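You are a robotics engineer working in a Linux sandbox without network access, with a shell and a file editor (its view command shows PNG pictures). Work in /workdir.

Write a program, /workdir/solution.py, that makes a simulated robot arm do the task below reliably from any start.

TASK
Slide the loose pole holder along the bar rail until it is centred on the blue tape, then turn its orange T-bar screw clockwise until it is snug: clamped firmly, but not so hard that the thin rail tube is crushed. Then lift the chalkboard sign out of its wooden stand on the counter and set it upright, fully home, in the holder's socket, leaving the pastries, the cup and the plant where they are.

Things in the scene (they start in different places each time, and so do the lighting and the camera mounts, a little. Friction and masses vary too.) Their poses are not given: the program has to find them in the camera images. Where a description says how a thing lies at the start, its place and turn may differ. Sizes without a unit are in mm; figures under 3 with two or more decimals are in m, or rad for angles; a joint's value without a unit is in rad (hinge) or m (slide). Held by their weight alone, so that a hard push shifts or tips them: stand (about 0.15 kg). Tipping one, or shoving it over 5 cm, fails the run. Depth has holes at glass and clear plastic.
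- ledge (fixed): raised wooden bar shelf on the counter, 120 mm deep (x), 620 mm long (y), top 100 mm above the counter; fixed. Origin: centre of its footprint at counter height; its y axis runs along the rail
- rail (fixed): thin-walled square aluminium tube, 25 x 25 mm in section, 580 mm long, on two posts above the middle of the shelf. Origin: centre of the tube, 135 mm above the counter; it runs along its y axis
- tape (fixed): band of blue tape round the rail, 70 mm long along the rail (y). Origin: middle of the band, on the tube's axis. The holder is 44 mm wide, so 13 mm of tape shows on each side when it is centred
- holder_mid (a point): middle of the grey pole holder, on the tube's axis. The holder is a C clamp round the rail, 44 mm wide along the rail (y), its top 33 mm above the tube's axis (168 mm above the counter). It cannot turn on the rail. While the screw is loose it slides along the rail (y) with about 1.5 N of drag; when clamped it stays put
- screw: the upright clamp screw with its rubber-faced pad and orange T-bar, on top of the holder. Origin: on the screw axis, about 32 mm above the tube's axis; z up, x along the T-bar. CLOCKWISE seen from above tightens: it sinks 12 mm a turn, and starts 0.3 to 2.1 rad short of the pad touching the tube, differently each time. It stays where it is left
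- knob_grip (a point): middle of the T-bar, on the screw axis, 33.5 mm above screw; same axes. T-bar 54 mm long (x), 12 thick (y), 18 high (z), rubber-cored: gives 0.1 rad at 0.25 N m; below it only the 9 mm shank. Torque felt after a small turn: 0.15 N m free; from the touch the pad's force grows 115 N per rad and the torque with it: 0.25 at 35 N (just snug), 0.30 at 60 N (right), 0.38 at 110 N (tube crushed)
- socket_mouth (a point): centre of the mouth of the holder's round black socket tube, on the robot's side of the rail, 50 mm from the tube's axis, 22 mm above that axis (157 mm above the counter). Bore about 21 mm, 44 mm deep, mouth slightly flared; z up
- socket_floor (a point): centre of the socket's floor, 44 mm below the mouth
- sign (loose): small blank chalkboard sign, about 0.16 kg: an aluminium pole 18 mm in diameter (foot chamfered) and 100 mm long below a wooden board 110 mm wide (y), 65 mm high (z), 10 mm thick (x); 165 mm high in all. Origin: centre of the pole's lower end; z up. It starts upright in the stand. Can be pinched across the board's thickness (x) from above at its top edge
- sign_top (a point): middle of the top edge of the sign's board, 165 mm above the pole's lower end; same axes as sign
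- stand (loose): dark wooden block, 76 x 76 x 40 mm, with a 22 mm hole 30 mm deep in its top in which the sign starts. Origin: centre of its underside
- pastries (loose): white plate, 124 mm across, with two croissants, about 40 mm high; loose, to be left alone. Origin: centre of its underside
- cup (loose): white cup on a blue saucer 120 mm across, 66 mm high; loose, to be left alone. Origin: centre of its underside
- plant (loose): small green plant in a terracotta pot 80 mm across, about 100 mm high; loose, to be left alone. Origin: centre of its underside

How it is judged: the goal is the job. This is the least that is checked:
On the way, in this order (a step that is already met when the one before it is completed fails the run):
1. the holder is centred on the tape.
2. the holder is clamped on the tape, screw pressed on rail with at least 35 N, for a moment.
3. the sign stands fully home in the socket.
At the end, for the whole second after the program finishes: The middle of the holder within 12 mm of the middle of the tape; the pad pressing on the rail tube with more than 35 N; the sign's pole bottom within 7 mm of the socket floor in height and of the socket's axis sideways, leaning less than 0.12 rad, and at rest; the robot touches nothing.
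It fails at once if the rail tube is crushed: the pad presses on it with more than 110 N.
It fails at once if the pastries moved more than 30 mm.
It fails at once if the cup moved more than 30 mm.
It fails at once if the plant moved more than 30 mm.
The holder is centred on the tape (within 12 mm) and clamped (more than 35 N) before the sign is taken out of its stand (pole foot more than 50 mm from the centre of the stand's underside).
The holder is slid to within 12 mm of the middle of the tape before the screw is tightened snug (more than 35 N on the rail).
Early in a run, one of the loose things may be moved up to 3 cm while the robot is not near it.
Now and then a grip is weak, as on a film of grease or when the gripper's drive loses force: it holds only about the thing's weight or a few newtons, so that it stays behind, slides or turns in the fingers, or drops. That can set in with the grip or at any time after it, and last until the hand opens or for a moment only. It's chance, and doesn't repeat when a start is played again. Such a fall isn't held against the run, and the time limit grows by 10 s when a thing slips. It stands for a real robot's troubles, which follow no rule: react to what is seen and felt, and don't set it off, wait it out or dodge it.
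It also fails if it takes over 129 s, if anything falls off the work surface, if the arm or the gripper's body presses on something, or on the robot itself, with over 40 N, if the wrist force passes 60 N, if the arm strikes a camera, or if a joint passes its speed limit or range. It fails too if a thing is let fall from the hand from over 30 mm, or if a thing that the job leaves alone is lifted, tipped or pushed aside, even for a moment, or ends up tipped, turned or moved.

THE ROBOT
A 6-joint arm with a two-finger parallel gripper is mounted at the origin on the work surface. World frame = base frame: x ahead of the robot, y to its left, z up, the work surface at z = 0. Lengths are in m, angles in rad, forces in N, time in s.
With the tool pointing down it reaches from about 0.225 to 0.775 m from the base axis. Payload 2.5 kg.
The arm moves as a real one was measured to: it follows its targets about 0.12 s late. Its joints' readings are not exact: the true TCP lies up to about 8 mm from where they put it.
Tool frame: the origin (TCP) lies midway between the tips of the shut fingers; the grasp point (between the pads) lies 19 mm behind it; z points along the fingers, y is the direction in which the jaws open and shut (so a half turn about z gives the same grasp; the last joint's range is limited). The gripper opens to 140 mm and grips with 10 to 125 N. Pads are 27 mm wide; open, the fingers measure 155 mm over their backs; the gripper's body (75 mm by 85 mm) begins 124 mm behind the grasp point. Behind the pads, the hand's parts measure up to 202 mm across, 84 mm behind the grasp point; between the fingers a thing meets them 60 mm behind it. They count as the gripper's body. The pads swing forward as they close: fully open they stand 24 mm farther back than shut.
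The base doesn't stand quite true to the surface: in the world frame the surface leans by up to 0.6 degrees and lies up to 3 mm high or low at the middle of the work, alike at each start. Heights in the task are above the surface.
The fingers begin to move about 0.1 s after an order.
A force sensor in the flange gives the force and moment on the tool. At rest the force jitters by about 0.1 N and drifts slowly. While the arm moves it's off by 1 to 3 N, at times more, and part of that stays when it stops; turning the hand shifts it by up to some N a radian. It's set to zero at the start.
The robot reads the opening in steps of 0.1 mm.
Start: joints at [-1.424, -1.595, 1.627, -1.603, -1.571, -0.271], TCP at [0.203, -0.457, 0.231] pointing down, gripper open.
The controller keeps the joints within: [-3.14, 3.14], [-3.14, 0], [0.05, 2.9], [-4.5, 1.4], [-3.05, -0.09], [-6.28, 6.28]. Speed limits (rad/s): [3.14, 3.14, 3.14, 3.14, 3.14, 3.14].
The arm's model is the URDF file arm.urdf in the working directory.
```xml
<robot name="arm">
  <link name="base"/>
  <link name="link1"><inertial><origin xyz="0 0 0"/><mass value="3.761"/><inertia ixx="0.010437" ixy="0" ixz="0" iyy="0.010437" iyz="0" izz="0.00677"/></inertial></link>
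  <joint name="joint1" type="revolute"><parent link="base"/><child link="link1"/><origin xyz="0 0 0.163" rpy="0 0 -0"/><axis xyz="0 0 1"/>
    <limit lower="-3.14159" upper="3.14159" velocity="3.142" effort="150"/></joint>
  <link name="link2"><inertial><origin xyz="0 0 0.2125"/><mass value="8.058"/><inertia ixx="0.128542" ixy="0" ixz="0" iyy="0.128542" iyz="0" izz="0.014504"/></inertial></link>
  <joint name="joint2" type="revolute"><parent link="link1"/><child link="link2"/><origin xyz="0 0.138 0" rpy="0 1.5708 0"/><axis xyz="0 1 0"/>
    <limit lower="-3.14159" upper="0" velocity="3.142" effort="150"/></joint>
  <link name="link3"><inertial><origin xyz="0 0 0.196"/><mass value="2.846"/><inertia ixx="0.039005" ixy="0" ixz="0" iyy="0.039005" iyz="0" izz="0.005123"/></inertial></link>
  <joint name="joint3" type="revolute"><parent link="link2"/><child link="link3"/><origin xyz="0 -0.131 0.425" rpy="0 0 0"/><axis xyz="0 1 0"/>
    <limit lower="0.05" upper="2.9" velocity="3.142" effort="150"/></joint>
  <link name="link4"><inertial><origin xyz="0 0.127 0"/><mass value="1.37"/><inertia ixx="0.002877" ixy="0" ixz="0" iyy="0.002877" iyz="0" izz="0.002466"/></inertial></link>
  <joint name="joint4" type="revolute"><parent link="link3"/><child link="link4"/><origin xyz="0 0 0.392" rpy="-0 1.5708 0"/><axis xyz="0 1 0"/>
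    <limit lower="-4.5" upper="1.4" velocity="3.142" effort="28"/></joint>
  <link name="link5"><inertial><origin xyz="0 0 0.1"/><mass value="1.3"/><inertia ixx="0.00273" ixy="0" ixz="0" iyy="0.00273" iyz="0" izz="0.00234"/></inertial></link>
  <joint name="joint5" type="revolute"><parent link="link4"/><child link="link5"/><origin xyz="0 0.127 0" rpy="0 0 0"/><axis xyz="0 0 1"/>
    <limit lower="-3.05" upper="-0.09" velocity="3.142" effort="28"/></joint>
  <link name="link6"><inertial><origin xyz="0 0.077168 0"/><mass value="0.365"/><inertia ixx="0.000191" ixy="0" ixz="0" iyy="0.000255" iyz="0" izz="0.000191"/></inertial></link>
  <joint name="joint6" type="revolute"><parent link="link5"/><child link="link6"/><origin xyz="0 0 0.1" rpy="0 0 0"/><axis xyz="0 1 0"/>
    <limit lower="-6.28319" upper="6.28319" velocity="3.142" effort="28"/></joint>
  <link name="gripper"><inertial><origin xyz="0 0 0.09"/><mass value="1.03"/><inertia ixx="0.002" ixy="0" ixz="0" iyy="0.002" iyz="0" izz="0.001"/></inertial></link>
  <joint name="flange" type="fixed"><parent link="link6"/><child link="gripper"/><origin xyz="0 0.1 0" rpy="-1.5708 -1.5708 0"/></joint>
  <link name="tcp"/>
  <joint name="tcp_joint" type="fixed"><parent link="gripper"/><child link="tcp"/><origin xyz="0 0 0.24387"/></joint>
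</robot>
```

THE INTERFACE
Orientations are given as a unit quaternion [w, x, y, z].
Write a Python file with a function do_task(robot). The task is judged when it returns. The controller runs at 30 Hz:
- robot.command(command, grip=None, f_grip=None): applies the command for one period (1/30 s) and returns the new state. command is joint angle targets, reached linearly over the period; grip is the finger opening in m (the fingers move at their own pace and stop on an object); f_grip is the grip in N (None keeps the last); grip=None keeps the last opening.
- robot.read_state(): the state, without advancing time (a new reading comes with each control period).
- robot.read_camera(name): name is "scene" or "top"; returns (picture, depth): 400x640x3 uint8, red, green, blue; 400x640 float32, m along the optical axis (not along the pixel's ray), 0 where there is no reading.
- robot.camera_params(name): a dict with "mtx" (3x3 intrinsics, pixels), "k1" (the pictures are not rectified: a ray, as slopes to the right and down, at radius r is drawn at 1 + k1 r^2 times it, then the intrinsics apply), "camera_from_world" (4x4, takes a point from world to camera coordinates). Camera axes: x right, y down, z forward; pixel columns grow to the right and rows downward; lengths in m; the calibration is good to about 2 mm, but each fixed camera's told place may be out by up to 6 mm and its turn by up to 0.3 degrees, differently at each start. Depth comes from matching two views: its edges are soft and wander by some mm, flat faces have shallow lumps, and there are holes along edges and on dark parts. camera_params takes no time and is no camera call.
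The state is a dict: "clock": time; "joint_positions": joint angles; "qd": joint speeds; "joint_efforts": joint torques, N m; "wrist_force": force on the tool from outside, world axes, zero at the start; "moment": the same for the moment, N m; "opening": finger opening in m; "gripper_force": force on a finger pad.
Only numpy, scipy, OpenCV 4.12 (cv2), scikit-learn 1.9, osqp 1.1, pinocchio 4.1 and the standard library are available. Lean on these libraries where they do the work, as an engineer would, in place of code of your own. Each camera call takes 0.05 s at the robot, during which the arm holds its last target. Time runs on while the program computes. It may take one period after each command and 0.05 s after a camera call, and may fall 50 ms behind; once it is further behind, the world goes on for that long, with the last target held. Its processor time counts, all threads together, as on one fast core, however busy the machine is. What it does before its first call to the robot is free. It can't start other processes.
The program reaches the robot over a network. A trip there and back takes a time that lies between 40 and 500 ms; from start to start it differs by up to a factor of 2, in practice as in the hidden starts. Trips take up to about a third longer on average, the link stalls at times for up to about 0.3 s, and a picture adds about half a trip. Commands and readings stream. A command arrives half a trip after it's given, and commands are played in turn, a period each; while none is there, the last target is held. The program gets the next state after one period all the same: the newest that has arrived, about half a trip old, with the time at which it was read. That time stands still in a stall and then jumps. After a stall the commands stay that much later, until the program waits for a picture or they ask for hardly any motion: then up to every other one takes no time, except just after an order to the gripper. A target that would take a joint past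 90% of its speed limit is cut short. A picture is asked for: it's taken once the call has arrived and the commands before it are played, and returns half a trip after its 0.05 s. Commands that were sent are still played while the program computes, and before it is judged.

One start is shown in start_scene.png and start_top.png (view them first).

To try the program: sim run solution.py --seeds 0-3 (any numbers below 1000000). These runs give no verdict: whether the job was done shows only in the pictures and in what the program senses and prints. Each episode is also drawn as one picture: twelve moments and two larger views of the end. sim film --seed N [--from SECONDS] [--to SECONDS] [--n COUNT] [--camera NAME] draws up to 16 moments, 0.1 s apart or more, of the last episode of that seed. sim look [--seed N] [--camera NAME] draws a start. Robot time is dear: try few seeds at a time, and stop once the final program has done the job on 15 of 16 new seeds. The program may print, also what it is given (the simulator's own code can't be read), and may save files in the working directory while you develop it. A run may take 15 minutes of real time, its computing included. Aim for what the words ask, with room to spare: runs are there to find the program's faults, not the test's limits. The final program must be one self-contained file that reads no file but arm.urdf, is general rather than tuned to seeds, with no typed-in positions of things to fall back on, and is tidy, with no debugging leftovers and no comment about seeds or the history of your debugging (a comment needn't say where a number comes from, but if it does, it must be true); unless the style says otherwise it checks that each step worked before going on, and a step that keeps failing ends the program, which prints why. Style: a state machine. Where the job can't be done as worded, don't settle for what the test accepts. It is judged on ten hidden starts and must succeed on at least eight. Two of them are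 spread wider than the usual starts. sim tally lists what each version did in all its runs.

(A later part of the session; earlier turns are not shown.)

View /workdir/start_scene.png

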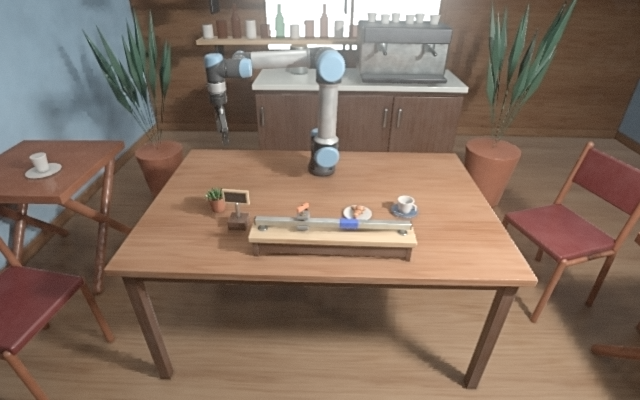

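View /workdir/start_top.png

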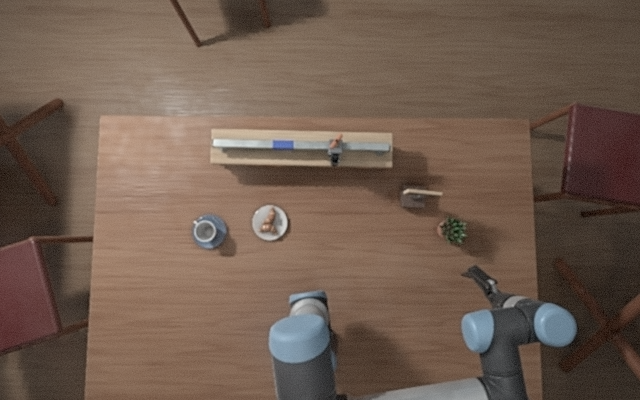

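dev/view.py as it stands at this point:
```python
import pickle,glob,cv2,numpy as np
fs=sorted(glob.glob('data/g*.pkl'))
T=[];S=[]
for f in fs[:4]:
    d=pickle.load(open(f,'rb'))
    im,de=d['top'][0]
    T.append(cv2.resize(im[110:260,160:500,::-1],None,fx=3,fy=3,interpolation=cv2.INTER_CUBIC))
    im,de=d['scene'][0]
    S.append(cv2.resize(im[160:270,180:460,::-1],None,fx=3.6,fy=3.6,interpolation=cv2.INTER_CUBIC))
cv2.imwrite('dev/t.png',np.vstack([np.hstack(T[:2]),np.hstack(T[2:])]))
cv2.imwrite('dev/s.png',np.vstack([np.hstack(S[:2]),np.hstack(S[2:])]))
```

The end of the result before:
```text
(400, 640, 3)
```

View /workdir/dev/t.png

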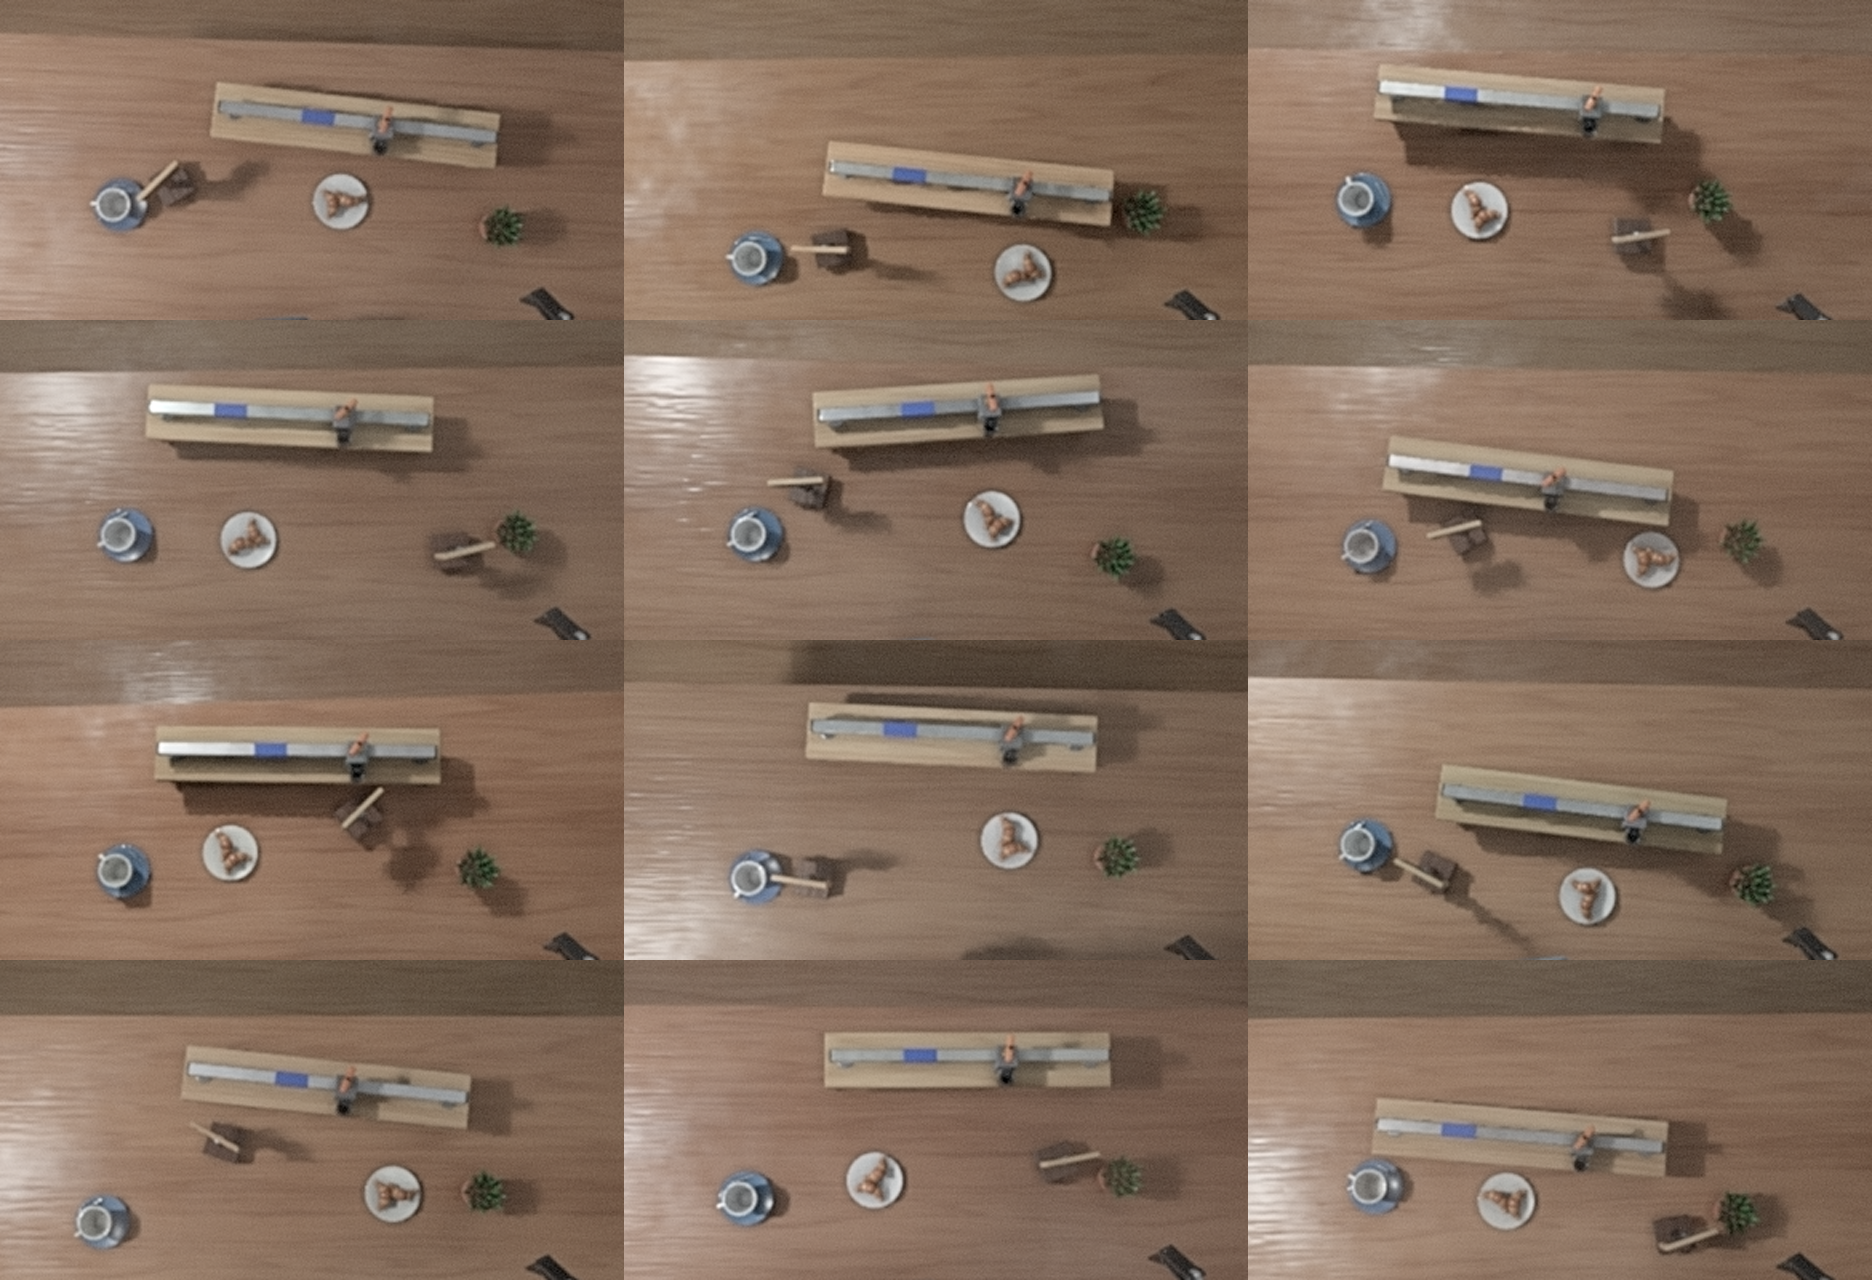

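```bash
cd /workdir; cat > solution.py <<'E'
"""Centre the pole holder on the tape, clamp it, and stand the sign in its socket.

The cameras give the layout. Touch ties the arm to it: the rail is pinched to find it crosswise,
the T-bar to find it lengthwise. Readings arrive late, so every motion into contact is commanded
only a bounded distance ahead of the newest reading.
"""
from collections import Counter, namedtuple

import cv2
import numpy as np
import pinocchio as pin
from scipy import ndimage
from scipy.optimize import least_squares

cv2.setNumThreads(1)

DT = 1 / 30
UP = np.array([0.0, 0.0, 1.0])

# The things (heights are above the counter).
RAIL_AXIS, RAIL_TOP, RAIL_WIDTH = 0.135, 0.1475, 0.025
BAR_LENGTH, BAR_WIDTH, BAR_FACE = 0.054, 0.012, 0.205
SCREW_SINK = 0.012 / (2 * np.pi)
SOCKET_OFFSET, SOCKET_MOUTH, SOCKET_FLOOR = 0.050, 0.157, 0.113
SIGN_HEIGHT, BOARD_MIDDLE, BOARD_THICKNESS = 0.165, 0.1325, 0.010
PANEL_HALF = np.array([0.0455, 0.0225])  # the dark panel inside the board's frame
STAND_FLOOR = 0.010

# The arm.
STIFFNESS = 7300.0       # N/m at the fingertips
MOMENT_ORIGIN = 0.344    # the moment is read about a point this far behind the TCP
JOINT_SPEED = 2.0
LAG = 0.9                # upper bound on the time from a command to the reading of its effect
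YIELD_TIME = 1.3         # time constant for giving way to a force

# Heights of the fingertips.
TRAVEL_Z, RAIL_GRIP_Z, BAR_GRIP_Z = 0.26, 0.127, 0.185
SIGN_GRIP = 0.118        # above the pole's foot
CARRY_FOOT_Z = 0.200

# The screw, as felt at the wrist. Half the sum of the tightening and the loosening torque is the
# pad's force times SCREW_SINK; measured that way, the pad presses with 1 N for each 0.004 N m.
FREE_TORQUE_TURNING, FREE_TORQUE_RESTING = 0.185, 0.16
TORQUE_PER_NEWTON = 0.004
TORQUE_PER_RAD = 0.53    # per rad of the hand, once the pad touches
PAD_FORCE, PAD_FORCE_RANGE = 57.0, (49.0, 85.0)
TURN_SPEED, TURN_LIMIT = 0.35, 3.1

CENTRED = 0.004
TRIES = 4


class Retry(Exception):
    """A step did not work; carry on from the state named."""

    def __init__(self, state, reason):
        super().__init__(reason)
        self.state = state


class GiveUp(Exception):
    """The job cannot be finished."""


def unit(angle):
    return np.array([np.cos(angle), np.sin(angle), 0.0])


def wrap(angle, period=2 * np.pi):
    return (angle + period / 2) % period - period / 2


def at_height(point, z):
    return np.array([point[0], point[1], z])


def mm(first, last, step=1):
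    return np.arange(first, last + 0.5, step) / 1000


def pointing_down(yaw):
    """Tool orientation with the fingers down and the pads' faces along `yaw`."""
    return np.column_stack([unit(yaw), unit(yaw - np.pi / 2), -UP])


# ---------------------------------------------------------------------------------------- seeing

View = namedtuple("View", "image cloud")


class Camera:
    """A fixed camera. Its points have z measured from the counter as this camera sees it."""

    def __init__(self, robot, name):
        self.robot, self.name = robot, name
        params = robot.camera_params(name)
        self.focal, self.centre = np.diag(params["mtx"])[:2], np.array(params["mtx"])[:2, 2]
        self.k1 = params["k1"]
        pose = np.array(params["camera_from_world"])
        self.rotation = pose[:3, :3]
        self.eye = -self.rotation.T @ pose[:3, 3]
        grid = np.mgrid[:400, :640][::-1].reshape(2, -1).T.astype(float)
        slopes = cv2.undistortPoints(grid[:, None], np.array(params["mtx"]), np.array([self.k1, 0, 0, 0]))
        self.rays = np.dstack([slopes.reshape(400, 640, 2), np.ones((400, 640))]) @ self.rotation
        self.counter = None

    def look(self):
        image, depth = self.robot.read_camera(self.name)
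        cloud = self.eye + self.rays * np.where(depth > 0, depth, np.nan)[..., None]
        if self.counter is None:
            self.counter = self._fit_counter(cloud[::2, ::2].reshape(-1, 3))
        cloud[..., 2] -= self._counter_z(cloud)
        return View(image.astype(np.float32), cloud)

    @staticmethod
    def _fit_counter(points):
        points = points[(abs(points[:, 2]) < 0.03) & (np.hypot(points[:, 0], points[:, 1]) < 0.85)]
        design = np.c_[points[:, :2], np.ones(len(points))]
        keep = np.ones(len(points), bool)
        for tolerance in (0.012, 0.008, 0.006, 0.006):
            plane = np.linalg.lstsq(design[keep], points[keep, 2], rcond=None)[0]
            keep = abs(design @ plane - points[:, 2]) < tolerance
        return plane

    def _counter_z(self, points):
        return points[..., :2] @ self.counter[:2] + self.counter[2]

    def sample(self, image, points):
        """The image's values where a 2-D array of points is drawn."""
        local = (points + self._counter_z(points)[..., None] * UP - self.eye) @ self.rotation.T
        slopes = local[..., :2] / local[..., 2:]
        slopes *= 1 + self.k1 * (slopes ** 2).sum(-1, keepdims=True)
        pixels = (slopes * self.focal + self.centre).astype(np.float32)
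        return cv2.remap(image, pixels, None, cv2.INTER_CUBIC)

    def patch(self, image, origin, x_axis, xs, y_axis, ys):
        """The image rectified on a plane, indexed [y, x]."""
        return self.sample(image, origin + xs[None, :, None] * x_axis + ys[:, None, None] * y_axis)


class Rail:
    """The rail's line on the counter. `out` points across it, away from the robot."""

    def __init__(self, middle, angle):
        self.middle = at_height(middle, 0)
        self.angle = angle if middle[:2] @ unit(angle - np.pi / 2)[:2] > 0 else wrap(angle + np.pi)
        self.along, self.out = unit(self.angle), unit(self.angle - np.pi / 2)

    def point(self, station, z=0.0):
        return self.middle + station * self.along + z * UP

    def near(self, points, half_length, half_width):
        offset = points - self.middle
        return (abs(offset @ self.along) < half_length) & (abs(offset @ self.out) < half_width)


def blobs(mask, least):
    """The mask's connected parts with at least `least` pixels, largest first."""
    labels, _ = ndimage.label(mask, np.ones((3, 3)))
    sizes = np.bincount(labels.ravel())
    return [labels == k for k in np.argsort(-sizes) if k and sizes[k] >= least]


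def footprint(points):
    """Middle, direction and (length, width) of the rectangle that points fill, seen from above."""
    spread, axes = np.linalg.eigh(np.cov(points[:, :2].T))
    return at_height(points.mean(0), 0), np.arctan2(axes[1, 1], axes[0, 1]), np.sqrt(12 * abs(spread[::-1]))


def ridge_line(strength, xs, ys):
    """Offset and slope of the ridge that runs along x in a patch."""
    weight = np.clip(strength, 0, None) ** 2 + 1e-12
    crest = ys @ weight / weight.sum(0)
    return least_squares(lambda k: k[0] + k[1] * xs - crest, [0, 0], loss="cauchy", f_scale=0.0007).x


def blueness(rgb):
    return (rgb[..., 2] - rgb[..., 0]) / (rgb.sum(-1) + 10)


def find_rail(camera, view):
    """The ledge from depth, the rail on it from depth, then its line from its grey on the wood."""
    height = view.cloud[..., 2]
    for blob in blobs((height > 0.085) & (height < 0.115), 600)[:1]:
        rail = Rail(*footprint(view.cloud[blob])[:2])
        shelf = rail.near(view.cloud, 0.33, 0.13) & (abs(height - 0.1) < 0.012)
        middle, angle, size = footprint(view.cloud[shelf])
        if not 0.5 < size[0] < 0.75:
            break
        rail = Rail(middle, angle)
        for half_width in (0.04, 0.025, 0.02):
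            top = rail.near(view.cloud, 0.3, half_width) & (abs(height - RAIL_TOP) < 0.012)
            rail = Rail(*footprint(view.cloud[top])[:2])
        xs, ys = mm(-220, 220, 4), mm(-26, 26)
        grey = blueness(camera.patch(view.image, rail.point(0, RAIL_TOP - 0.0025), rail.along, xs, rail.out, ys))
        offset, slope = ridge_line(grey - (grey[:3].mean(0) + grey[-3:].mean(0)) / 2, xs, ys)
        return Rail(rail.middle + offset * rail.out, rail.angle - slope)
    return None


def blue_band(profile, positions):
    """Middle and length of the blue stretch of a colour profile taken in 1 mm steps."""
    blue = blueness(profile)
    blue -= np.percentile(blue, 25)
    if blue.max() < 0.06:
        return 0.0, 0.0
    share = np.clip((blue / blue.max() - 0.3) / 0.4, 0, 1)
    return share @ positions / share.sum(), share.sum() / 1000


def find_tape(camera, view, rail):
    """Station of the tape's middle."""
    xs = mm(-280, 280)
    strip = camera.patch(view.image, rail.point(0, RAIL_TOP), rail.along, xs, rail.out, mm(-6, 6))
    station, length = blue_band(strip.mean(0), xs)
    return station if 0.05 < length < 0.085 else None


def front_offset(camera, view, rail, tape):
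    """How far from its place in the top view the front camera sees the tape."""
    xs, zs = mm(-70, 70), mm(-40, 40)
    patch = camera.patch(view.image, rail.point(tape, RAIL_AXIS), rail.along, xs, UP, zs)
    shift, length = blue_band(patch[abs(zs) < 0.006].mean(0), xs)
    column = patch[:, abs(xs - shift) < 0.025].mean(1)
    blue = blueness(column)
    band = blobs((blue > (blue.max() + blue[:8].mean()) / 2)[None], 1)[0][0]
    return shift * rail.along + zs[band].mean() * UP if 0.05 < length < 0.085 else None


def find_bar(camera, view, rail):
    """Station and direction of the T-bar."""
    height = view.cloud[..., 2]
    top = rail.near(view.cloud, 0.29, 0.035) & (height > 0.186) & (height < 0.225)
    if top.sum() < 10:
        return None
    station = np.median((view.cloud[top] - rail.middle) @ rail.along)
    span = mm(-34, 34, 2)
    patch = camera.patch(view.image, rail.point(station, BAR_FACE), rail.along, span, -rail.out, span)
    x, y = np.meshgrid(span, span)
    disc = np.hypot(x, y) < 0.034
    x, y, orange = x[disc], y[disc], (patch[..., 0] - patch[..., 1])[disc]

    def bar(x0, y0, angle):
        local = (x - x0 + 1j * (y - y0)) * np.exp(-1j * angle)
        return np.exp(-0.5 * (local.imag / 0.0065) ** 2) / (1 + np.exp((abs(local.real) - 0.026) / 0.003))

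    def misfit(pose):
        design = np.c_[bar(*pose), np.ones_like(x), x, y]
        return design @ np.linalg.lstsq(design, orange, rcond=None)[0] - orange

    start = max(np.arange(0, np.pi, 0.2), key=lambda angle: bar(0, 0, angle) @ orange)
    x0, y0, angle = least_squares(misfit, [0, 0, start], x_scale=[0.001, 0.001, 0.05], max_nfev=15).x
    if abs(x0) > 0.012 or abs(y0) > 0.012:
        return None
    return station + x0, rail.angle + angle


def find_standing_sign(camera, view, rail):
    """Place and direction of the board's top edge while the sign is in its stand."""
    height = view.cloud[..., 2]
    high = (height > 0.135) & (height < 0.2) & ~rail.near(view.cloud, 0.3, 0.068)
    for blob in blobs(ndimage.binary_dilation(high), 40):
        if (blob & high).sum() < 20:
            continue
        middle, angle, size = footprint(view.cloud[blob & high])
        if not (0.07 < size[0] < 0.15 and size[1] < 0.035):
            continue
        wood = 2 * view.image[..., 1] - view.image[..., 2] - 0.3 * view.image[..., 0]
        xs, ys = mm(-70, 70), mm(-16, 16)
        inner, shifts = abs(xs) < 0.045, np.arange(-7, 8)
        for _ in range(2):
            along, across = unit(angle), unit(angle + np.pi / 2)
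            patch = camera.patch(wood, middle + (STAND_FLOOR + SIGN_HEIGHT) * UP, along, xs, across, ys)
            ridge = patch[8:-8] - np.maximum(patch[:-16], patch[16:])
            offset, slope = ridge_line(ridge[:, inner], xs[inner], ys[8:-8])
            rise = ndimage.gaussian_filter1d(patch[14:19].mean(0), 1.5, order=1)
            shift = shifts[np.argmax(rise[15 + shifts] - rise[125 + shifts])] / 1000
            middle, angle = middle + offset * across + shift * along, angle + slope
        return middle, angle
    return None


def panel_outline():
    """Points on the panel's edge and their outward normals, as x + iy, away from fingers and pole."""
    half_x, half_y = PANEL_HALF
    points = [sx * x + 1j * sy * half_y for sx in (-1, 1) for sy in (-1, 1) for x in (0.024, 0.031, 0.038)]
    normals = [1j * np.sign(p.imag) for p in points]
    for sx in (-1, 1):
        points += [sx * half_x + 1j * y for y in (-0.015, -0.0075, 0, 0.0075, 0.015)]
        normals += [sx] * 5
    return np.array(points), np.array(normals)


def find_panel(camera, view, origin, x_axis, y_axis, xs, ys, turns):
    """Offset (x, y) and turn of the board's dark panel within a plane, searched over a grid."""
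    points, normals = panel_outline()
    brightness = np.log(view.image.mean(-1) + 25)

    def sample(z):
        return camera.sample(brightness, origin + z.real[..., None] * x_axis + z.imag[..., None] * y_axis)

    reach = int(1000 * max(abs(xs).max(), abs(ys).max())) + 60
    span = mm(-reach, reach)
    plane = sample(span[None, :] + 1j * span[:, None])
    places = (xs[None, :] + 1j * ys[:, None]).ravel()
    best = (-np.inf, 0, 0)
    for turn in turns:
        sides = []
        for side in (0.004, -0.004):
            z = 1000 * (places[:, None] + (points + side * normals) * np.exp(1j * turn))
            sides.append(plane[np.rint(z.imag).astype(int) + reach, np.rint(z.real).astype(int) + reach])
        score = np.clip(sides[0] - sides[1], -0.5, 0.5).mean(1)
        best = max(best, (score.max(), places[score.argmax()], turn), key=lambda found: found[0])
    score, place, turn = best
    if score < 0.25:
        return None

    steps = np.linspace(-0.006, 0.006, 25)
    design = np.c_[normals.real, normals.imag, (points.conj() * normals).imag, abs(normals.real), abs(normals.imag)]
    for _ in range(2):
        profiles = sample(place + (points[:, None] + steps * normals[:, None]) * np.exp(1j * turn))
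        weight = np.clip(np.gradient(profiles, axis=1), 0, None) ** 3 + 1e-12
        edges = weight @ steps / weight.sum(1)
        fit = least_squares(lambda k: design @ k - edges, np.zeros(5), loss="soft_l1", f_scale=0.0007).x
        place, turn = place + (fit[0] + 1j * fit[1]) * np.exp(1j * turn), turn + fit[2]
    return place.real, place.imag, turn


# ---------------------------------------------------------------------------------------- moving

Reading = namedtuple("Reading", "clock q position wrench opening squeeze")


class Arm:
    """Streams TCP poses and gripper orders, and keeps the readings that come back."""

    def __init__(self, robot):
        self.robot = robot
        self.model = pin.buildModelFromUrdf("arm.urdf")
        self.data = self.model.createData()
        self.tcp = self.model.getFrameId("tcp")
        self.readings = []
        self._record(robot.read_state())
        self.q = self.q_start = self.now.q
        self.position, self.rotation = self.forward(self.q)
        self.opening, self.grip_force = self.now.opening, 10.0

    @property
    def now(self):
        return self.readings[-1]

    def _record(self, state):
        if not self.readings or state["clock"] > self.now.clock:
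            q = np.array(state["joint_positions"])
            self.readings.append(Reading(state["clock"], q, self.forward(q)[0],
                                         np.r_[state["wrist_force"], state["moment"]],
                                         state["opening"], state["gripper_force"]))

    def forward(self, q):
        pin.framesForwardKinematics(self.model, self.data, q)
        pose = self.data.oMf[self.tcp]
        return pose.translation.copy(), pose.rotation.copy()

    def inverse(self, position, rotation, q):
        """Joint angles near q for a pose, or None if it is out of reach."""
        for _ in range(40):
            p, r = self.forward(q)
            error = np.r_[position - p, pin.log3(rotation @ r.T)]
            if np.linalg.norm(error) < 1e-5:
                inside = (q > self.model.lowerPositionLimit + 0.03) & (q < self.model.upperPositionLimit - 0.03)
                return q if inside.all() else None
            jacobian = pin.computeFrameJacobian(self.model, self.data, q, self.tcp, pin.LOCAL_WORLD_ALIGNED)
            change = jacobian.T @ np.linalg.solve(jacobian @ jacobian.T + 1e-6 * np.eye(6), error)
            q = q + change / max(1, abs(change).max() / 0.4)
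        return None

    def _solve(self, position, rotation, q):
        q = self.inverse(position, rotation, q)
        if q is None:
            raise GiveUp(f"the arm cannot reach {np.round(position, 3)}")
        return q

    def _send(self, q):
        self.q = q
        self.position, self.rotation = self.forward(q)
        self._record(self.robot.command(q, self.opening, self.grip_force))

    def step(self, shift, turn=0.0):
        """One period's motion: a shift, and a turn about the tool's axis."""
        self._send(self._solve(self.position + shift, self.rotation @ pin.exp3(turn * UP), self.q))

    def hold(self, seconds):
        end = self.now.clock + seconds
        while self.now.clock < end:
            self._send(self.q)

    def _wait_for(self, done, timeout=2.0):
        end = self.now.clock + timeout
        while not done() and self.now.clock < end:
            self._send(self.q)

    def settle(self):
        """Wait until the readings show the arm at rest on its target."""
        self._wait_for(lambda: np.linalg.norm(self.now.position - self.position) < 0.002
                       and abs(self.now.q - self.q).max() < 0.008)
        self.hold(0.25)

    def _play(self, path, duration):
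        count = int(np.ceil(duration / DT))
        for x in np.arange(1, count + 1) / count:
            self._send(path((1 - np.cos(np.pi * x)) / 2))

    def move(self, position, rotation=None, speed=0.25):
        """Move in a straight line, no faster than `speed`."""
        p0, r0 = self.position, self.rotation
        twist = np.zeros(3) if rotation is None else pin.log3(r0.T @ rotation)

        def solve(x, q):
            return self._solve(p0 + x * (position - p0), r0 @ pin.exp3(x * twist), q)

        knots = [self.q]
        for x in np.linspace(0.125, 1, 8):
            knots.append(solve(x, knots[-1]))
        slowest = max(np.linalg.norm(position - p0) / speed, 8 * abs(np.diff(knots, axis=0)).max() / JOINT_SPEED)
        self._play(lambda x: solve(x, self.q), max(0.4, np.pi / 2 * slowest))

    def swing(self, goal):
        """Move in joint space."""
        start = self.q
        self._play(lambda x: start + x * (goal - start), max(0.4, np.pi / 2 * abs(goal - start).max() / JOINT_SPEED))

    def seed(self, position):
        """The starting posture, swung round toward a position."""
        start = self.forward(self.q_start)[0]
        swing = wrap(np.arctan2(position[1], position[0]) - np.arctan2(start[1], start[0]))
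        return self.q_start + swing * np.eye(6)[0]

    def rise(self):
        if self.position[2] < TRAVEL_Z - 0.02:
            self.move(at_height(self.position, TRAVEL_Z), speed=0.3)

    def reach_down(self, position, yaw, opening):
        """Travel above a position with the fingers down and open, and descend to it."""
        self.rise()
        self.opening = opening
        above = at_height(position, max(TRAVEL_Z, position[2]))
        goal = self._solve(above, pointing_down(yaw), self.seed(above))
        goal[5] = wrap(goal[5], np.pi)
        self.swing(goal)
        self.move(position, speed=0.2)
        self.settle()

    def stand_back(self):
        """Clear the cameras' view of the work."""
        self.rise()
        goal = self._solve(at_height(self.forward(self.q_start)[0], TRAVEL_Z),
                           self.forward(self.q_start)[1], self.q_start)
        goal[5] = np.clip(self.q[5], -1.5, 1.5)
        self.swing(goal)
        self.settle()

    def close(self, force, speed=0.06):
        """Close the fingers gently until they stop."""
        self.grip_force = force
        while self.opening > 0:
            self.opening = max(0.0, self.opening - speed * DT)
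            self._send(self.q)
        self._wait_for(lambda: self.now.squeeze > 0.8 * force or self.now.opening < 0.001, LAG)
        self.hold(0.3)

    def open(self, opening):
        self.opening = opening
        self._wait_for(lambda: self.now.opening > opening - 0.002)

    def wrench(self, count=6):
        return np.mean([reading.wrench for reading in self.readings[-count:]], axis=0)

    def force(self, wrench, point):
        """The force at a point below the hand. Its level part comes from the steadier moment."""
        lever = point - (self.position - MOMENT_ORIGIN * self.rotation[:, 2])
        return np.array([(wrench[4] + lever[0] * wrench[2]) / lever[2],
                         (lever[1] * wrench[2] - wrench[3]) / lever[2], wrench[2]])

    def holds(self, width):
        """Whether something of this width lies flat between the pads."""
        return -0.0035 < self.now.opening - width < 0.0015


def give_way(force):
    """One period's shift toward relieving a force."""
    return force / STIFFNESS * DT / YIELD_TIME


# --------------------------------------------------------------------------------------- the job

class Job:
    """The state machine. Each state is a method that returns the next state, or None at the end."""

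    def __init__(self, robot):
        self.top, self.front = Camera(robot, "top"), Camera(robot, "scene")
        self.arm = Arm(robot)
        self.rail = self.tape = self.bar = self.bar_angle = self.sign = None
        self.to_arm = np.zeros(3)    # added to a place in the top view, gives the arm's reading there
        self.to_front = np.zeros(3)  # the same for the front camera
        self.turned = 0.0
        self.held = None             # the sign's pose in the tool frame
        self.aim = np.zeros(3)
        self.misses = 0

    def run(self):
        state, failures = self.survey, Counter()
        try:
            while state:
                try:
                    state = state()
                except Retry as retry:
                    name = state.__name__
                    failures[name] += 1
                    if failures[name] >= TRIES:
                        raise GiveUp(f"{name} keeps failing: {retry}") from None
                    self.report(f"{name}: {retry}; going to {retry.state.__name__}")
                    state = retry.state
        except GiveUp as reason:
            self.report(f"STOPPED: {reason}")

    def report(self, text):
        print(f"{self.arm.now.clock:5.1f} s  {text}")

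    # The holder.

    def survey(self):
        view = self.top.look()
        self.rail = find_rail(self.top, view)
        if self.rail is None:
            raise Retry(self.survey, "no rail seen")
        self.tape, bar = find_tape(self.top, view, self.rail), find_bar(self.top, view, self.rail)
        if self.tape is None or bar is None:
            raise Retry(self.survey, "tape or T-bar not seen")
        self.bar, self.bar_angle = bar
        self.to_front = front_offset(self.front, self.front.look(), self.rail, self.tape)
        if self.to_front is None:
            raise Retry(self.survey, "tape not seen from the front")
        return self.feel_rail

    def feel_rail(self):
        """Pinch the rail and move until both pads bear alike."""
        arm, rail = self.arm, self.rail
        gap = self.tape - self.bar
        seen = rail.point(self.bar + np.copysign(max(abs(gap), 0.07), gap), RAIL_GRIP_Z)
        arm.reach_down(seen + self.to_arm, rail.angle, 0.07)
        zero = arm.wrench()
        arm.close(10, speed=0.08)
        for _ in range(3):
            push = arm.force(arm.wrench() - zero, arm.position) @ rail.out
            error = np.sign(push) * max(0, arm.now.opening - RAIL_WIDTH + 0.0006) / 2 + push / STIFFNESS
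            if abs(error) < 0.0006 or abs(error) > 0.025:
                break
            arm.move(arm.position + error * rail.out, speed=0.02)
            arm.hold(LAG)
        found = arm.holds(RAIL_WIDTH) and abs(error) < 0.001
        arm.open(0.06)
        if not found:
            raise Retry(self.feel_rail, "the rail is not between the pads")
        self.to_arm = ((arm.position - seen) @ rail.out + error) * rail.out
        return self.slide

    def slide(self):
        """Pinch the T-bar along the rail, noting where the first pad meets it, and slide the holder."""
        arm, rail = self.arm, self.rail
        yaw, width = self.bar_angle, BAR_WIDTH
        if abs(unit(yaw) @ rail.along) > np.sqrt(0.5):
            yaw, width = yaw + np.pi / 2, BAR_LENGTH
        arm.reach_down(rail.point(self.bar, BAR_GRIP_Z) + self.to_arm, yaw, width + 0.045)
        zero, first = arm.wrench(), len(arm.readings)
        arm.close(10, speed=0.035)
        if not arm.holds(width):
            arm.open(width + 0.045)
            raise Retry(self.check_centred, "the T-bar is not between the pads")
        jaws = arm.rotation[:, 1]
        for reading in arm.readings[first:]:
            push = arm.force(reading.wrench - zero, arm.position) @ jaws
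            if abs(push) > 0.6:
                offset = np.sign(push) * max(0, reading.opening + 0.0005 - width) / 2
                self.to_arm = self.to_arm + offset / (jaws @ rail.along) * rail.along
                break
        arm.grip_force = 25
        arm.move(rail.point(self.tape, BAR_GRIP_Z) + self.to_arm, speed=0.12)
        arm.settle()
        arm.open(width + 0.03)
        return self.check_centred

    def look_at_holder(self):
        """Stand back and find the T-bar from above."""
        self.arm.stand_back()
        for _ in range(TRIES):
            view = self.top.look()
            bar = find_bar(self.top, view, self.rail)
            if bar:
                self.bar, self.bar_angle = bar
                return view
        raise GiveUp("the T-bar is not seen")

    def check_centred(self):
        self.look_at_holder()
        error = self.bar - self.tape
        if abs(error) > CENTRED:
            if abs(error) < 0.035:
                self.to_arm = self.to_arm - error * self.rail.along
            raise Retry(self.slide, f"the holder is {1000 * error:.1f} mm off the tape's middle")
        self.report(f"holder centred, {1000 * error:.1f} mm off")
        self.to_arm = self.to_arm - error * self.rail.along
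        return self.reach_screw

    def reach_screw(self):
        self.arm.reach_down(self.rail.point(self.bar, BAR_GRIP_Z) + self.to_arm, self.bar_angle, 0.035)
        return self.tighten

    def tighten(self):
        """Turn the screw up to the torque wanted, then weigh that torque by letting go."""
        arm = self.arm
        zero = arm.wrench()
        arm.close(40)
        firm = arm.holds(BAR_WIDTH) and self.turn_screw(zero)
        arm.hold(0.3)
        loaded = arm.wrench(9)
        arm.open(0.035)
        arm.hold(0.4)
        load = loaded - arm.wrench(9)
        if not firm:
            raise Retry(self.tighten, "the grip on the T-bar did not hold")
        pad_force = (load[5] - FREE_TORQUE_RESTING) / TORQUE_PER_NEWTON
        if pad_force < PAD_FORCE_RANGE[0]:
            raise Retry(self.tighten, f"the pad presses with only about {pad_force:.0f} N")
        if pad_force > PAD_FORCE_RANGE[1]:
            raise GiveUp(f"the screw is too tight, about {pad_force:.0f} N")
        self.report(f"clamped after {self.turned:.2f} rad: {load[5]:.3f} N m, about {pad_force:.0f} N")
        axis = arm.position + arm.force(load, arm.position) / STIFFNESS
        self.to_arm = at_height(axis, 0) - self.rail.point(self.bar)
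        return self.find_sign

    def turn_screw(self, zero):
        """Turn clockwise, never beyond where the newest torque says the target lies.

        The sensor's zero wanders as the hand turns; it is followed while the screw runs free.
        Returns whether the grip held.
        """
        arm = self.arm
        target = FREE_TORQUE_RESTING + PAD_FORCE * TORQUE_PER_NEWTON
        first, start, opening, torque_zero = len(arm.readings), arm.q[5], arm.now.opening, zero[5]
        still_since = arm.now.clock
        while arm.now.clock < still_since + LAG:
            if abs(arm.now.opening - opening) > 0.001 or arm.now.squeeze < 0.5 * arm.grip_force:
                return False
            if self.turned > TURN_LIMIT:
                raise GiveUp("the screw turns without clamping")
            past = arm.readings[first - 1:]
            behind = arm.now.q[5] - np.array([reading.q[5] for reading in past])
            torques = np.array([reading.wrench[5] for reading in past])
            earlier, latest = torques[(behind > 0.12) & (behind < 0.24)], torques[behind < 0.08]
            if len(earlier) > 3 and abs(latest.mean() - earlier.mean()) < 0.02:
                free_zero = earlier.mean() - FREE_TORQUE_TURNING
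                if abs(free_zero - torque_zero) < 0.05 + 0.05 * (arm.now.q[5] - start):
                    torque_zero = free_zero
            wrench = arm.wrench(4)
            goal = np.mean([reading.q[5] for reading in past[-4:]]) + (target - wrench[5] + torque_zero) / TORQUE_PER_RAD
            turn = np.clip(goal - arm.q[5], 0, TURN_SPEED * DT)
            if goal - arm.q[5] > 0.025 or turn == TURN_SPEED * DT:
                still_since = arm.now.clock
            arm.step(give_way(arm.force(wrench - zero, arm.position)) - turn * SCREW_SINK * UP, turn)
            self.turned += turn
        return True

    # The sign.

    def socket(self, z):
        """A point on the socket's axis, as the top view has it."""
        return self.rail.point(self.bar, z) - SOCKET_OFFSET * self.rail.out

    def find_sign(self):
        clamped_at = self.bar
        view = self.look_at_holder()
        if abs(self.bar - self.tape) > 2 * CENTRED:
            raise GiveUp(f"the holder is clamped {1000 * (self.bar - self.tape):.1f} mm off the tape's middle")
        self.bar = clamped_at
        self.sign = find_standing_sign(self.top, view, self.rail)
        if self.sign is None:
            raise Retry(self.find_sign, "the sign is not seen")
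        return self.pick_sign

    def pick_sign(self):
        arm = self.arm
        place, angle = self.sign
        foot = at_height(place + self.to_arm, STAND_FLOOR)
        arm.reach_down(foot + SIGN_GRIP * UP, angle, 0.044)
        arm.close(25)
        if not arm.holds(BOARD_THICKNESS) or arm.now.squeeze < 0.5 * arm.grip_force:
            arm.open(0.044)
            raise Retry(self.find_sign, "no firm grip on the board")
        self.held = pin.SE3(arm.rotation, arm.position).inverse() * self.upright(foot, angle)
        arm.move(arm.position + 0.045 * UP, speed=0.07)
        arm.settle()
        if not arm.holds(BOARD_THICKNESS):
            arm.open(0.044)
            raise Retry(self.find_sign, "the sign stayed behind")
        return self.carry

    @staticmethod
    def upright(foot, angle):
        """Pose of the sign standing with its board along `angle`."""
        return pin.SE3(np.column_stack([unit(angle - np.pi / 2), unit(angle), UP]), foot)

    def sign_pose(self):
        return pin.SE3(self.arm.rotation, self.arm.position) * self.held

    def move_sign(self, foot, speed, angle=None):
        """Bring the held sign upright to a place, by default with its board along the rail."""
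        if angle is None:
            angle = self.rail.angle + (np.pi if self.sign_pose().rotation[:, 1] @ self.rail.along < 0 else 0)
        tool = self.upright(foot, angle) * self.held.inverse()
        self.arm.move(tool.translation, tool.rotation, speed)

    def require_sign(self):
        if self.arm.now.opening < BOARD_THICKNESS / 2:
            self.arm.open(0.044)
            raise Retry(self.find_sign, "the sign is no longer in the hand")

    def see_board(self, foot_z):
        """From the front: where the foot is from the socket's axis at `foot_z`, and the sign's lean."""
        rail = self.rail
        origin = self.socket(foot_z + BOARD_MIDDLE) + BOARD_THICKNESS / 2 * rail.out + self.to_front
        panel = find_panel(self.front, self.front.look(), origin, rail.along, UP,
                           mm(-45, 45, 3), mm(-57, 45, 3), np.arange(-0.5, 0.51, 0.1))
        if panel is None:
            return None
        x, z, lean = panel
        return x + BOARD_MIDDLE * np.sin(lean), z + BOARD_MIDDLE * (1 - np.cos(lean)), lean

    def carry(self):
        arm = self.arm
        arm.move(arm.position + (CARRY_FOOT_Z - self.sign_pose().translation[2]) * UP)
        self.move_sign(self.socket(CARRY_FOOT_Z) + self.to_arm, 0.25)
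        arm.settle()
        return self.align

    def align(self):
        """See how the sign hangs in the fingers, and allow for it if it has slid or turned."""
        self.require_sign()
        pose = self.sign_pose()
        seen = self.see_board(pose.translation[2])
        if seen is None:
            raise Retry(self.align, "the board is not seen")
        x, z, lean = seen
        self.report(f"foot seen {1000 * x:.1f} mm aside, {1000 * z:.1f} mm high, lean {lean:.3f}")
        return self.insert

    def insert(self):
        """Lower the pole, giving way sideways, until it bears on something."""
        arm = self.arm
        self.move_sign(self.socket(SOCKET_MOUTH + 0.008) + self.to_arm + self.aim, 0.08)
        arm.settle()
        self.require_sign()
        zero = arm.wrench()
        foot = self.sign_pose().translation - arm.position
        lowest, progress_at = arm.now.position[2], arm.now.clock
        while arm.now.clock < progress_at + 1.3 * LAG and arm.now.position[2] + foot[2] > SOCKET_FLOOR - 0.008:
            self.require_sign()
            force = arm.force(arm.wrench(2) - zero, arm.position + foot)
            lead = 0.003 if force[2] < 4 else 0.001
            sink = np.clip(arm.position[2] - (arm.now.position[2] - lead), -0.01 * DT, 0.007 * DT)
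            arm.step(at_height(give_way(force), -sink))
            if arm.now.position[2] < lowest - 0.0005 or force[2] < 4:
                lowest, progress_at = arm.now.position[2], arm.now.clock
        depth = SOCKET_MOUTH - (arm.now.position[2] + foot[2])
        self.report(f"depth {1000*depth:.1f} force {force.round(1)} moved {(1000*(arm.position+foot-self.socket(0)-self.to_arm)).round(1)}")
        arm.move(at_height(arm.position, arm.now.position[2]))
        if depth < SOCKET_MOUTH - SOCKET_FLOOR - 0.012:
            raise GiveUp("blocked")
        return self.release

    def is_home(self):
        seen = self.see_board(SOCKET_FLOOR)
        self.report(f"home? {np.round(seen,4)}")
        return seen is not None and abs(seen[0]) < 0.008 and abs(seen[1]) < 0.007 and abs(seen[2]) < 0.1

    def release(self):
        arm = self.arm
        self.is_home()
        arm.open(0.044)
        arm.move(arm.position + 0.08 * UP)
        arm.settle()
        return self.check_home

    def check_home(self):
        if not self.is_home():
            raise Retry(self.check_home, "the sign is not seen upright at home")
        self.report("done: the sign stands in the socket")
        return None


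def do_task(robot):
    Job(robot).run()
E
cat > dev/wrap.py <<'E'


# ---- development wrapper
import pickle as _pk, os as _os
class _Rec:
    def __init__(s,r): s.r=r;s.log=[];s.pics=[];s.job=None
    def __getattr__(s,n): return getattr(s.r,n)
    def read_camera(s,n):
        o=s.r.read_camera(n);s.pics.append((n,s.r.read_state()['clock'],o));return o
    def command(s,q,g=None,f=None):
        g,f=_tamper(s,g,f)
        t=s.r.command(q,g,f);a=s.job.arm
        s.log.append(np.r_[t['clock'],0,a.position,q[5],a.now.position,t['joint_positions'][5],t['wrist_force'],t['moment'],t['opening'],t['gripper_force'],g]);return t
def _tamper(s,g,f): return g,f
def _setup(job): pass
def do_task(robot):
    r=_Rec(robot);j=r.job=Job(r);_setup(j)
    try: j.run()
    finally:
        key='%d'%abs(robot.camera_params('top')['camera_from_world'][0,3]*1e6)
        print('key',key,'to_arm',(1000*j.to_arm).round(1),'to_front',(1000*j.to_front).round(1))
        _pk.dump(dict(log=np.array(r.log),pics=r.pics,top=robot.camera_params('top'),scene=robot.camera_params('scene'),to_arm=j.to_arm,to_front=j.to_front,bar=j.bar),open('data/r_%s.pkl'%key,'wb'))
E
cat > dev/fake.py <<'E'
import sys,pickle,glob,numpy as np,cv2
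sys.path.insert(0,'.');sys.path.insert(0,'dev')
from solution import *
class Fake:
    def __init__(s,tp,sp): s.p={'top':tp,'scene':sp};s.next=None
    def camera_params(s,n): return s.p[n]
    def read_camera(s,n): return s.next
def see(cam,pic): cam.robot.next=pic;return cam.look()
E
cat > dev/p2.py <<'E'
from fake import *
import time
for f in sorted(glob.glob('data/g*.pkl')):
    d=pickle.load(open(f,'rb'));r=Fake(d['top_p'],d['scene_p']);T,S=Camera(r,'top'),Camera(r,'scene')
    for i in range(2):
        t=time.time();v=see(T,d['top'][i]);rail=find_rail(T,v);tape=find_tape(T,v,rail);bar=find_bar(T,v,rail);sg=find_standing_sign(T,v,rail)
        print(rail.point(tape).round(4),round(rail.angle,4),round(bar[0]-tape,4),round(wrap(bar[1],np.pi),3),sg[0].round(4),round(wrap(sg[1]-np.pi/2,np.pi),3),(1000*front_offset(S,see(S,d['scene'][i]),rail,tape)).round(1),round(time.time()-t,2))
    for e in glob.glob('data/e2_%s'%f.split('_')[1].strip('-')):
        e=pickle.load(open(e,'rb'));off=front_offset(S,see(S,d['scene'][0]),rail,tape)
        for k,z in (('s4',.172),('s5',.113)):
            if k in e:
                t=time.time();print(k,np.round(find_panel(S,see(S,e[k]),rail.point(tape,z+BOARD_MIDDLE)-.045*rail.out+off,rail.along,UP,mm(-45,45,3),mm(-57,45,3),np.arange(-.5,.51,.1)),4),time.time()-t)
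E
PYTHONPATH=dev python3 dev/p2.py
```

```text
Traceback (most recent call last):
  File "/workdir/dev/p2.py", line 1, in <module>
    from fake import *
  File "/workdir/dev/fake.py", line 1, in <module>
    import sys,pickle,glob,numpy as np,cv2
ModuleNotFoundError: No module named 'cv2'
```

```bash
cd /workdir; python3 dev/p2.py
```

```text
Traceback (most recent call last):
  File "/workdir/dev/p2.py", line 6, in <module>
    t=time.time();v=see(T,d['top'][i]);rail=find_rail(T,v);tape=find_tape(T,v,rail);bar=find_bar(T,v,rail);sg=find_standing_sign(T,v,rail)
                                                                ~~~~~~~~~^^^^^^^^^^
  File "/workdir/solution.py", line 214, in find_tape
    strip = camera.patch(view.image, rail.point(0, RAIL_TOP), rail.along, xs, rail.out, mm(-6, 6))
                                     ^^^^^^^^^^
AttributeError: 'NoneType' object has no attribute 'point'
```

```bash
cd /workdir; python3 - <<'E'
s=open('solution.py').read()
a=s.index("    for blob in blobs((height > 0.085)");b=s.index("        rail = Rail(middle, angle)")
s=s[:a]+'''    for blob in blobs((height > 0.085) & (height < 0.22), 2000):
        shelf = blob & (height < 0.115)
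        if shelf.sum() < 1500:
            continue
        middle, angle, size = footprint(view.cloud[shelf])
        if not 0.5 < size[0] < 0.8:
            continue
'''+s[b:]
open('solution.py','w').write(s)
E
python3 dev/p2.py
```

```text
[0.6522 0.2418 0.    ] 1.6812 -0.1527 -0.275 [0.434  0.2092 0.    ] -0.326 [ 0.5 -4.1 -4.5] 0.05
[0.6522 0.2419 0.    ] 1.6812 -0.1527 -0.274 [0.4342 0.2097 0.    ] -0.325 [ 0.5 -4.1 -4.5] 0.04
s4 [-0.0053  0.0011 -0.0045] 0.019155025482177734
s5 [-0.0051 -0.0004 -0.0012] 0.01918196678161621
[0.6976 0.1125 0.    ] 1.589 -0.2092 -0.367 [0.4931 0.2329 0.    ] 0.189 [-0.1  3.   5.5] 0.04
[0.6976 0.1125 0.    ] 1.5889 -0.2093 -0.373 [0.4931 0.2331 0.    ] 0.188 [-0.1  3.1  5. ] 0.04
[0.6373 0.0955 0.    ] 1.4722 -0.1529 -0.073 [ 0.4786 -0.0543  0.    ] 0.327 [ 0.3  2.6 12. ] 0.04
[0.6373 0.0955 0.    ] 1.4723 -0.1529 -0.071 [ 0.4785 -0.0542  0.    ] 0.327 [ 0.2  2.5 12. ] 0.04
s4 [-0.0002 -0.0023  0.012 ] 0.018840312957763672
[0.6701 0.0244 0.    ] 1.4516 -0.144 0.066 [ 0.0686 -0.0458  0.    ] -1.4 [-0.  -0.4  9.5] 0.04
[0.6701 0.0245 0.    ] 1.4516 -0.144 0.062 [ 0.5428 -0.0568  0.    ] -0.288 [-0.  -0.4  9.5] 0.04
```

```bash
cd /workdir; python3 - <<'E'
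s=open('solution.py').read()
a=s.index("    xs, zs = mm(-70, 70), mm(-40, 40)");b=s.index("def find_bar")
s=s[:a]+'''    xs, zs = mm(-70, 70), mm(-45, 45)
    middle = rail.point(tape, RAIL_AXIS)
    blue = blueness(camera.patch(view.image, middle, rail.along, mm(-15, 15), UP, zs).mean(1))
    band = blobs((blue >= (blue.max() + blue.min()) / 2)[None], 1)[0][0]
    rise = zs[band].mean() * UP
    face = camera.patch(view.image, middle + rise + RAIL_WIDTH / 2 * rail.out, rail.along, xs, UP, mm(-4, 4))
    shift, length = blue_band(face.mean(0), xs)
    return shift * rail.along + rise if 0.05 < length < 0.085 else None


'''+s[b:]
s=s.replace('''    high = (height > 0.135) & (height < 0.2) & ~rail.near(view.cloud, 0.3, 0.068)
''','''    high = (height > 0.135) & (height < 0.2) & ~rail.near(view.cloud, 0.3, 0.068) & ~robot_mask(view)
''')
s=s.replace('''def find_standing_sign(''','''def robot_mask(view):
    """Pixels of the robot while it stands back, with the soft depth edge round it."""
    at_base = np.hypot(view.cloud[..., 0], view.cloud[..., 1]) < 0.2
    return at_base | ndimage.binary_dilation(view.cloud[..., 2] > 0.235, iterations=4)


def find_standing_sign(''')
open('solution.py','w').write(s)
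E
python3 dev/p2.py; cat > dev/go.sh <<'E'
#!/bin/bash
cd /workdir; cat solution.py dev/wrap.py $2 > dev/run.py; sim run dev/run.py --seeds $1 | grep -v drawn
E
chmod +x dev/go.sh; dev/go.sh 10-12
```

```text
[0.6522 0.2418 0.    ] 1.6812 -0.1527 -0.275 [0.434  0.2092 0.    ] -0.326 [ 0.8 -7.1 -4.5] 0.05
[0.6522 0.2419 0.    ] 1.6812 -0.1527 -0.274 [0.4342 0.2097 0.    ] -0.325 [ 0.8 -7.2 -4.5] 0.04
s4 [-0.0023  0.0011 -0.0042] 0.018746137619018555
s5 [-0.0021 -0.0004 -0.0012] 0.018288612365722656
[0.6976 0.1125 0.    ] 1.589 -0.2092 -0.367 [0.4931 0.2329 0.    ] 0.189 [-0.   1.8  5. ] 0.04
[0.6976 0.1125 0.    ] 1.5889 -0.2093 -0.373 [0.4931 0.2331 0.    ] 0.188 [-0.  2.  5.] 0.04
[0.6373 0.0955 0.    ] 1.4722 -0.1529 -0.073 [ 0.4786 -0.0543  0.    ] 0.327 [ 0.3  3.2 11.5] 0.04
[0.6373 0.0955 0.    ] 1.4723 -0.1529 -0.071 [ 0.4785 -0.0542  0.    ] 0.327 [ 0.3  3.2 11.5] 0.04
s4 [-0.001  -0.0018  0.0122] 0.01731085777282715
[0.6701 0.0244 0.    ] 1.4516 -0.144 0.066 [ 0.5427 -0.0569  0.    ] -0.288 [0.1 1.2 9. ] 0.04
[0.6701 0.0245 0.    ] 1.4516 -0.144 0.062 [ 0.5428 -0.0568  0.    ] -0.288 [0.1 1.2 9. ] 0.04
seed 10: ran (59.68 s, 0.07 s of it while the program computed)
  peaks (forces smoothed over 0.04 s; joint_speed as a share of its limit): {'wrist_N': 26.61, 'joint_speed': 0.63}
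  printed:
     18.6 s  holder centred, -0.5 mm off
     29.9 s  clamped after 1.84 rad: 0.400 N m, about 60 N
     42.5 s  foot seen 0.1 mm aside, -5.1 mm high, lean 0.004
     54.9 s  depth 42.4 force [-2.   0.5 13.1] moved [ -0.3   0.  113.6]
     55.3 s  home? [-0.0005 -0.006  -0.0006]
     57.8 s  home? [-0.0018 -0.0054 -0.0091]
     57.8 s  done: the sign stands in the socket
    key 28157 to_arm [-2.6  2.2  0. ] to_front [0.6 6.8 6. ]
seed 11: ran (70.42 s, 0.05 s of it while the program computed)
  peaks (forces smoothed over 0.04 s; joint_speed as a share of its limit): {'wrist_N': 33.12, 'joint_speed': 0.62}
  printed:
     21.9 s  holder centred, 1.0 mm off
     34.4 s  clamped after 1.95 rad: 0.378 N m, about 54 N
     48.7 s  foot seen -0.5 mm aside, -3.7 mm high, lean 0.001
     64.8 s  depth 43.5 force [-2.5  0.1 16.3] moved [-6.000e-01 -1.000e-01  1.125e+02]
     65.2 s  home? [-0.0014 -0.0029 -0.0007]
     68.1 s  home? [-0.0026 -0.0033 -0.0103]
     68.1 s  done: the sign stands in the socket
    key 13399 to_arm [5.3 0.  0. ] to_front [-0.5 -4.7  0.5]
seed 12: ran (58.58 s, 0.06 s of it while the program computed)
  peaks (forces smoothed over 0.04 s; joint_speed as a share of its limit): {'wrist_N': 21.86, 'joint_speed': 0.62}
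  printed:
     22.8 s  holder centred, -1.8 mm off
     34.5 s  clamped after 1.61 rad: 0.367 N m, about 52 N
     48.8 s  foot seen -5.1 mm aside, 4.7 mm high, lean 0.014
     56.2 s  depth 4.4 force [-1.6 -0.1 12.1] moved [ -0.3  -0.  151.5]
     56.7 s  STOPPED: blocked
    key 12346 to_arm [-2.   0.3  0. ] to_front [-0.1 -1.5 -2.5]
3 run
```

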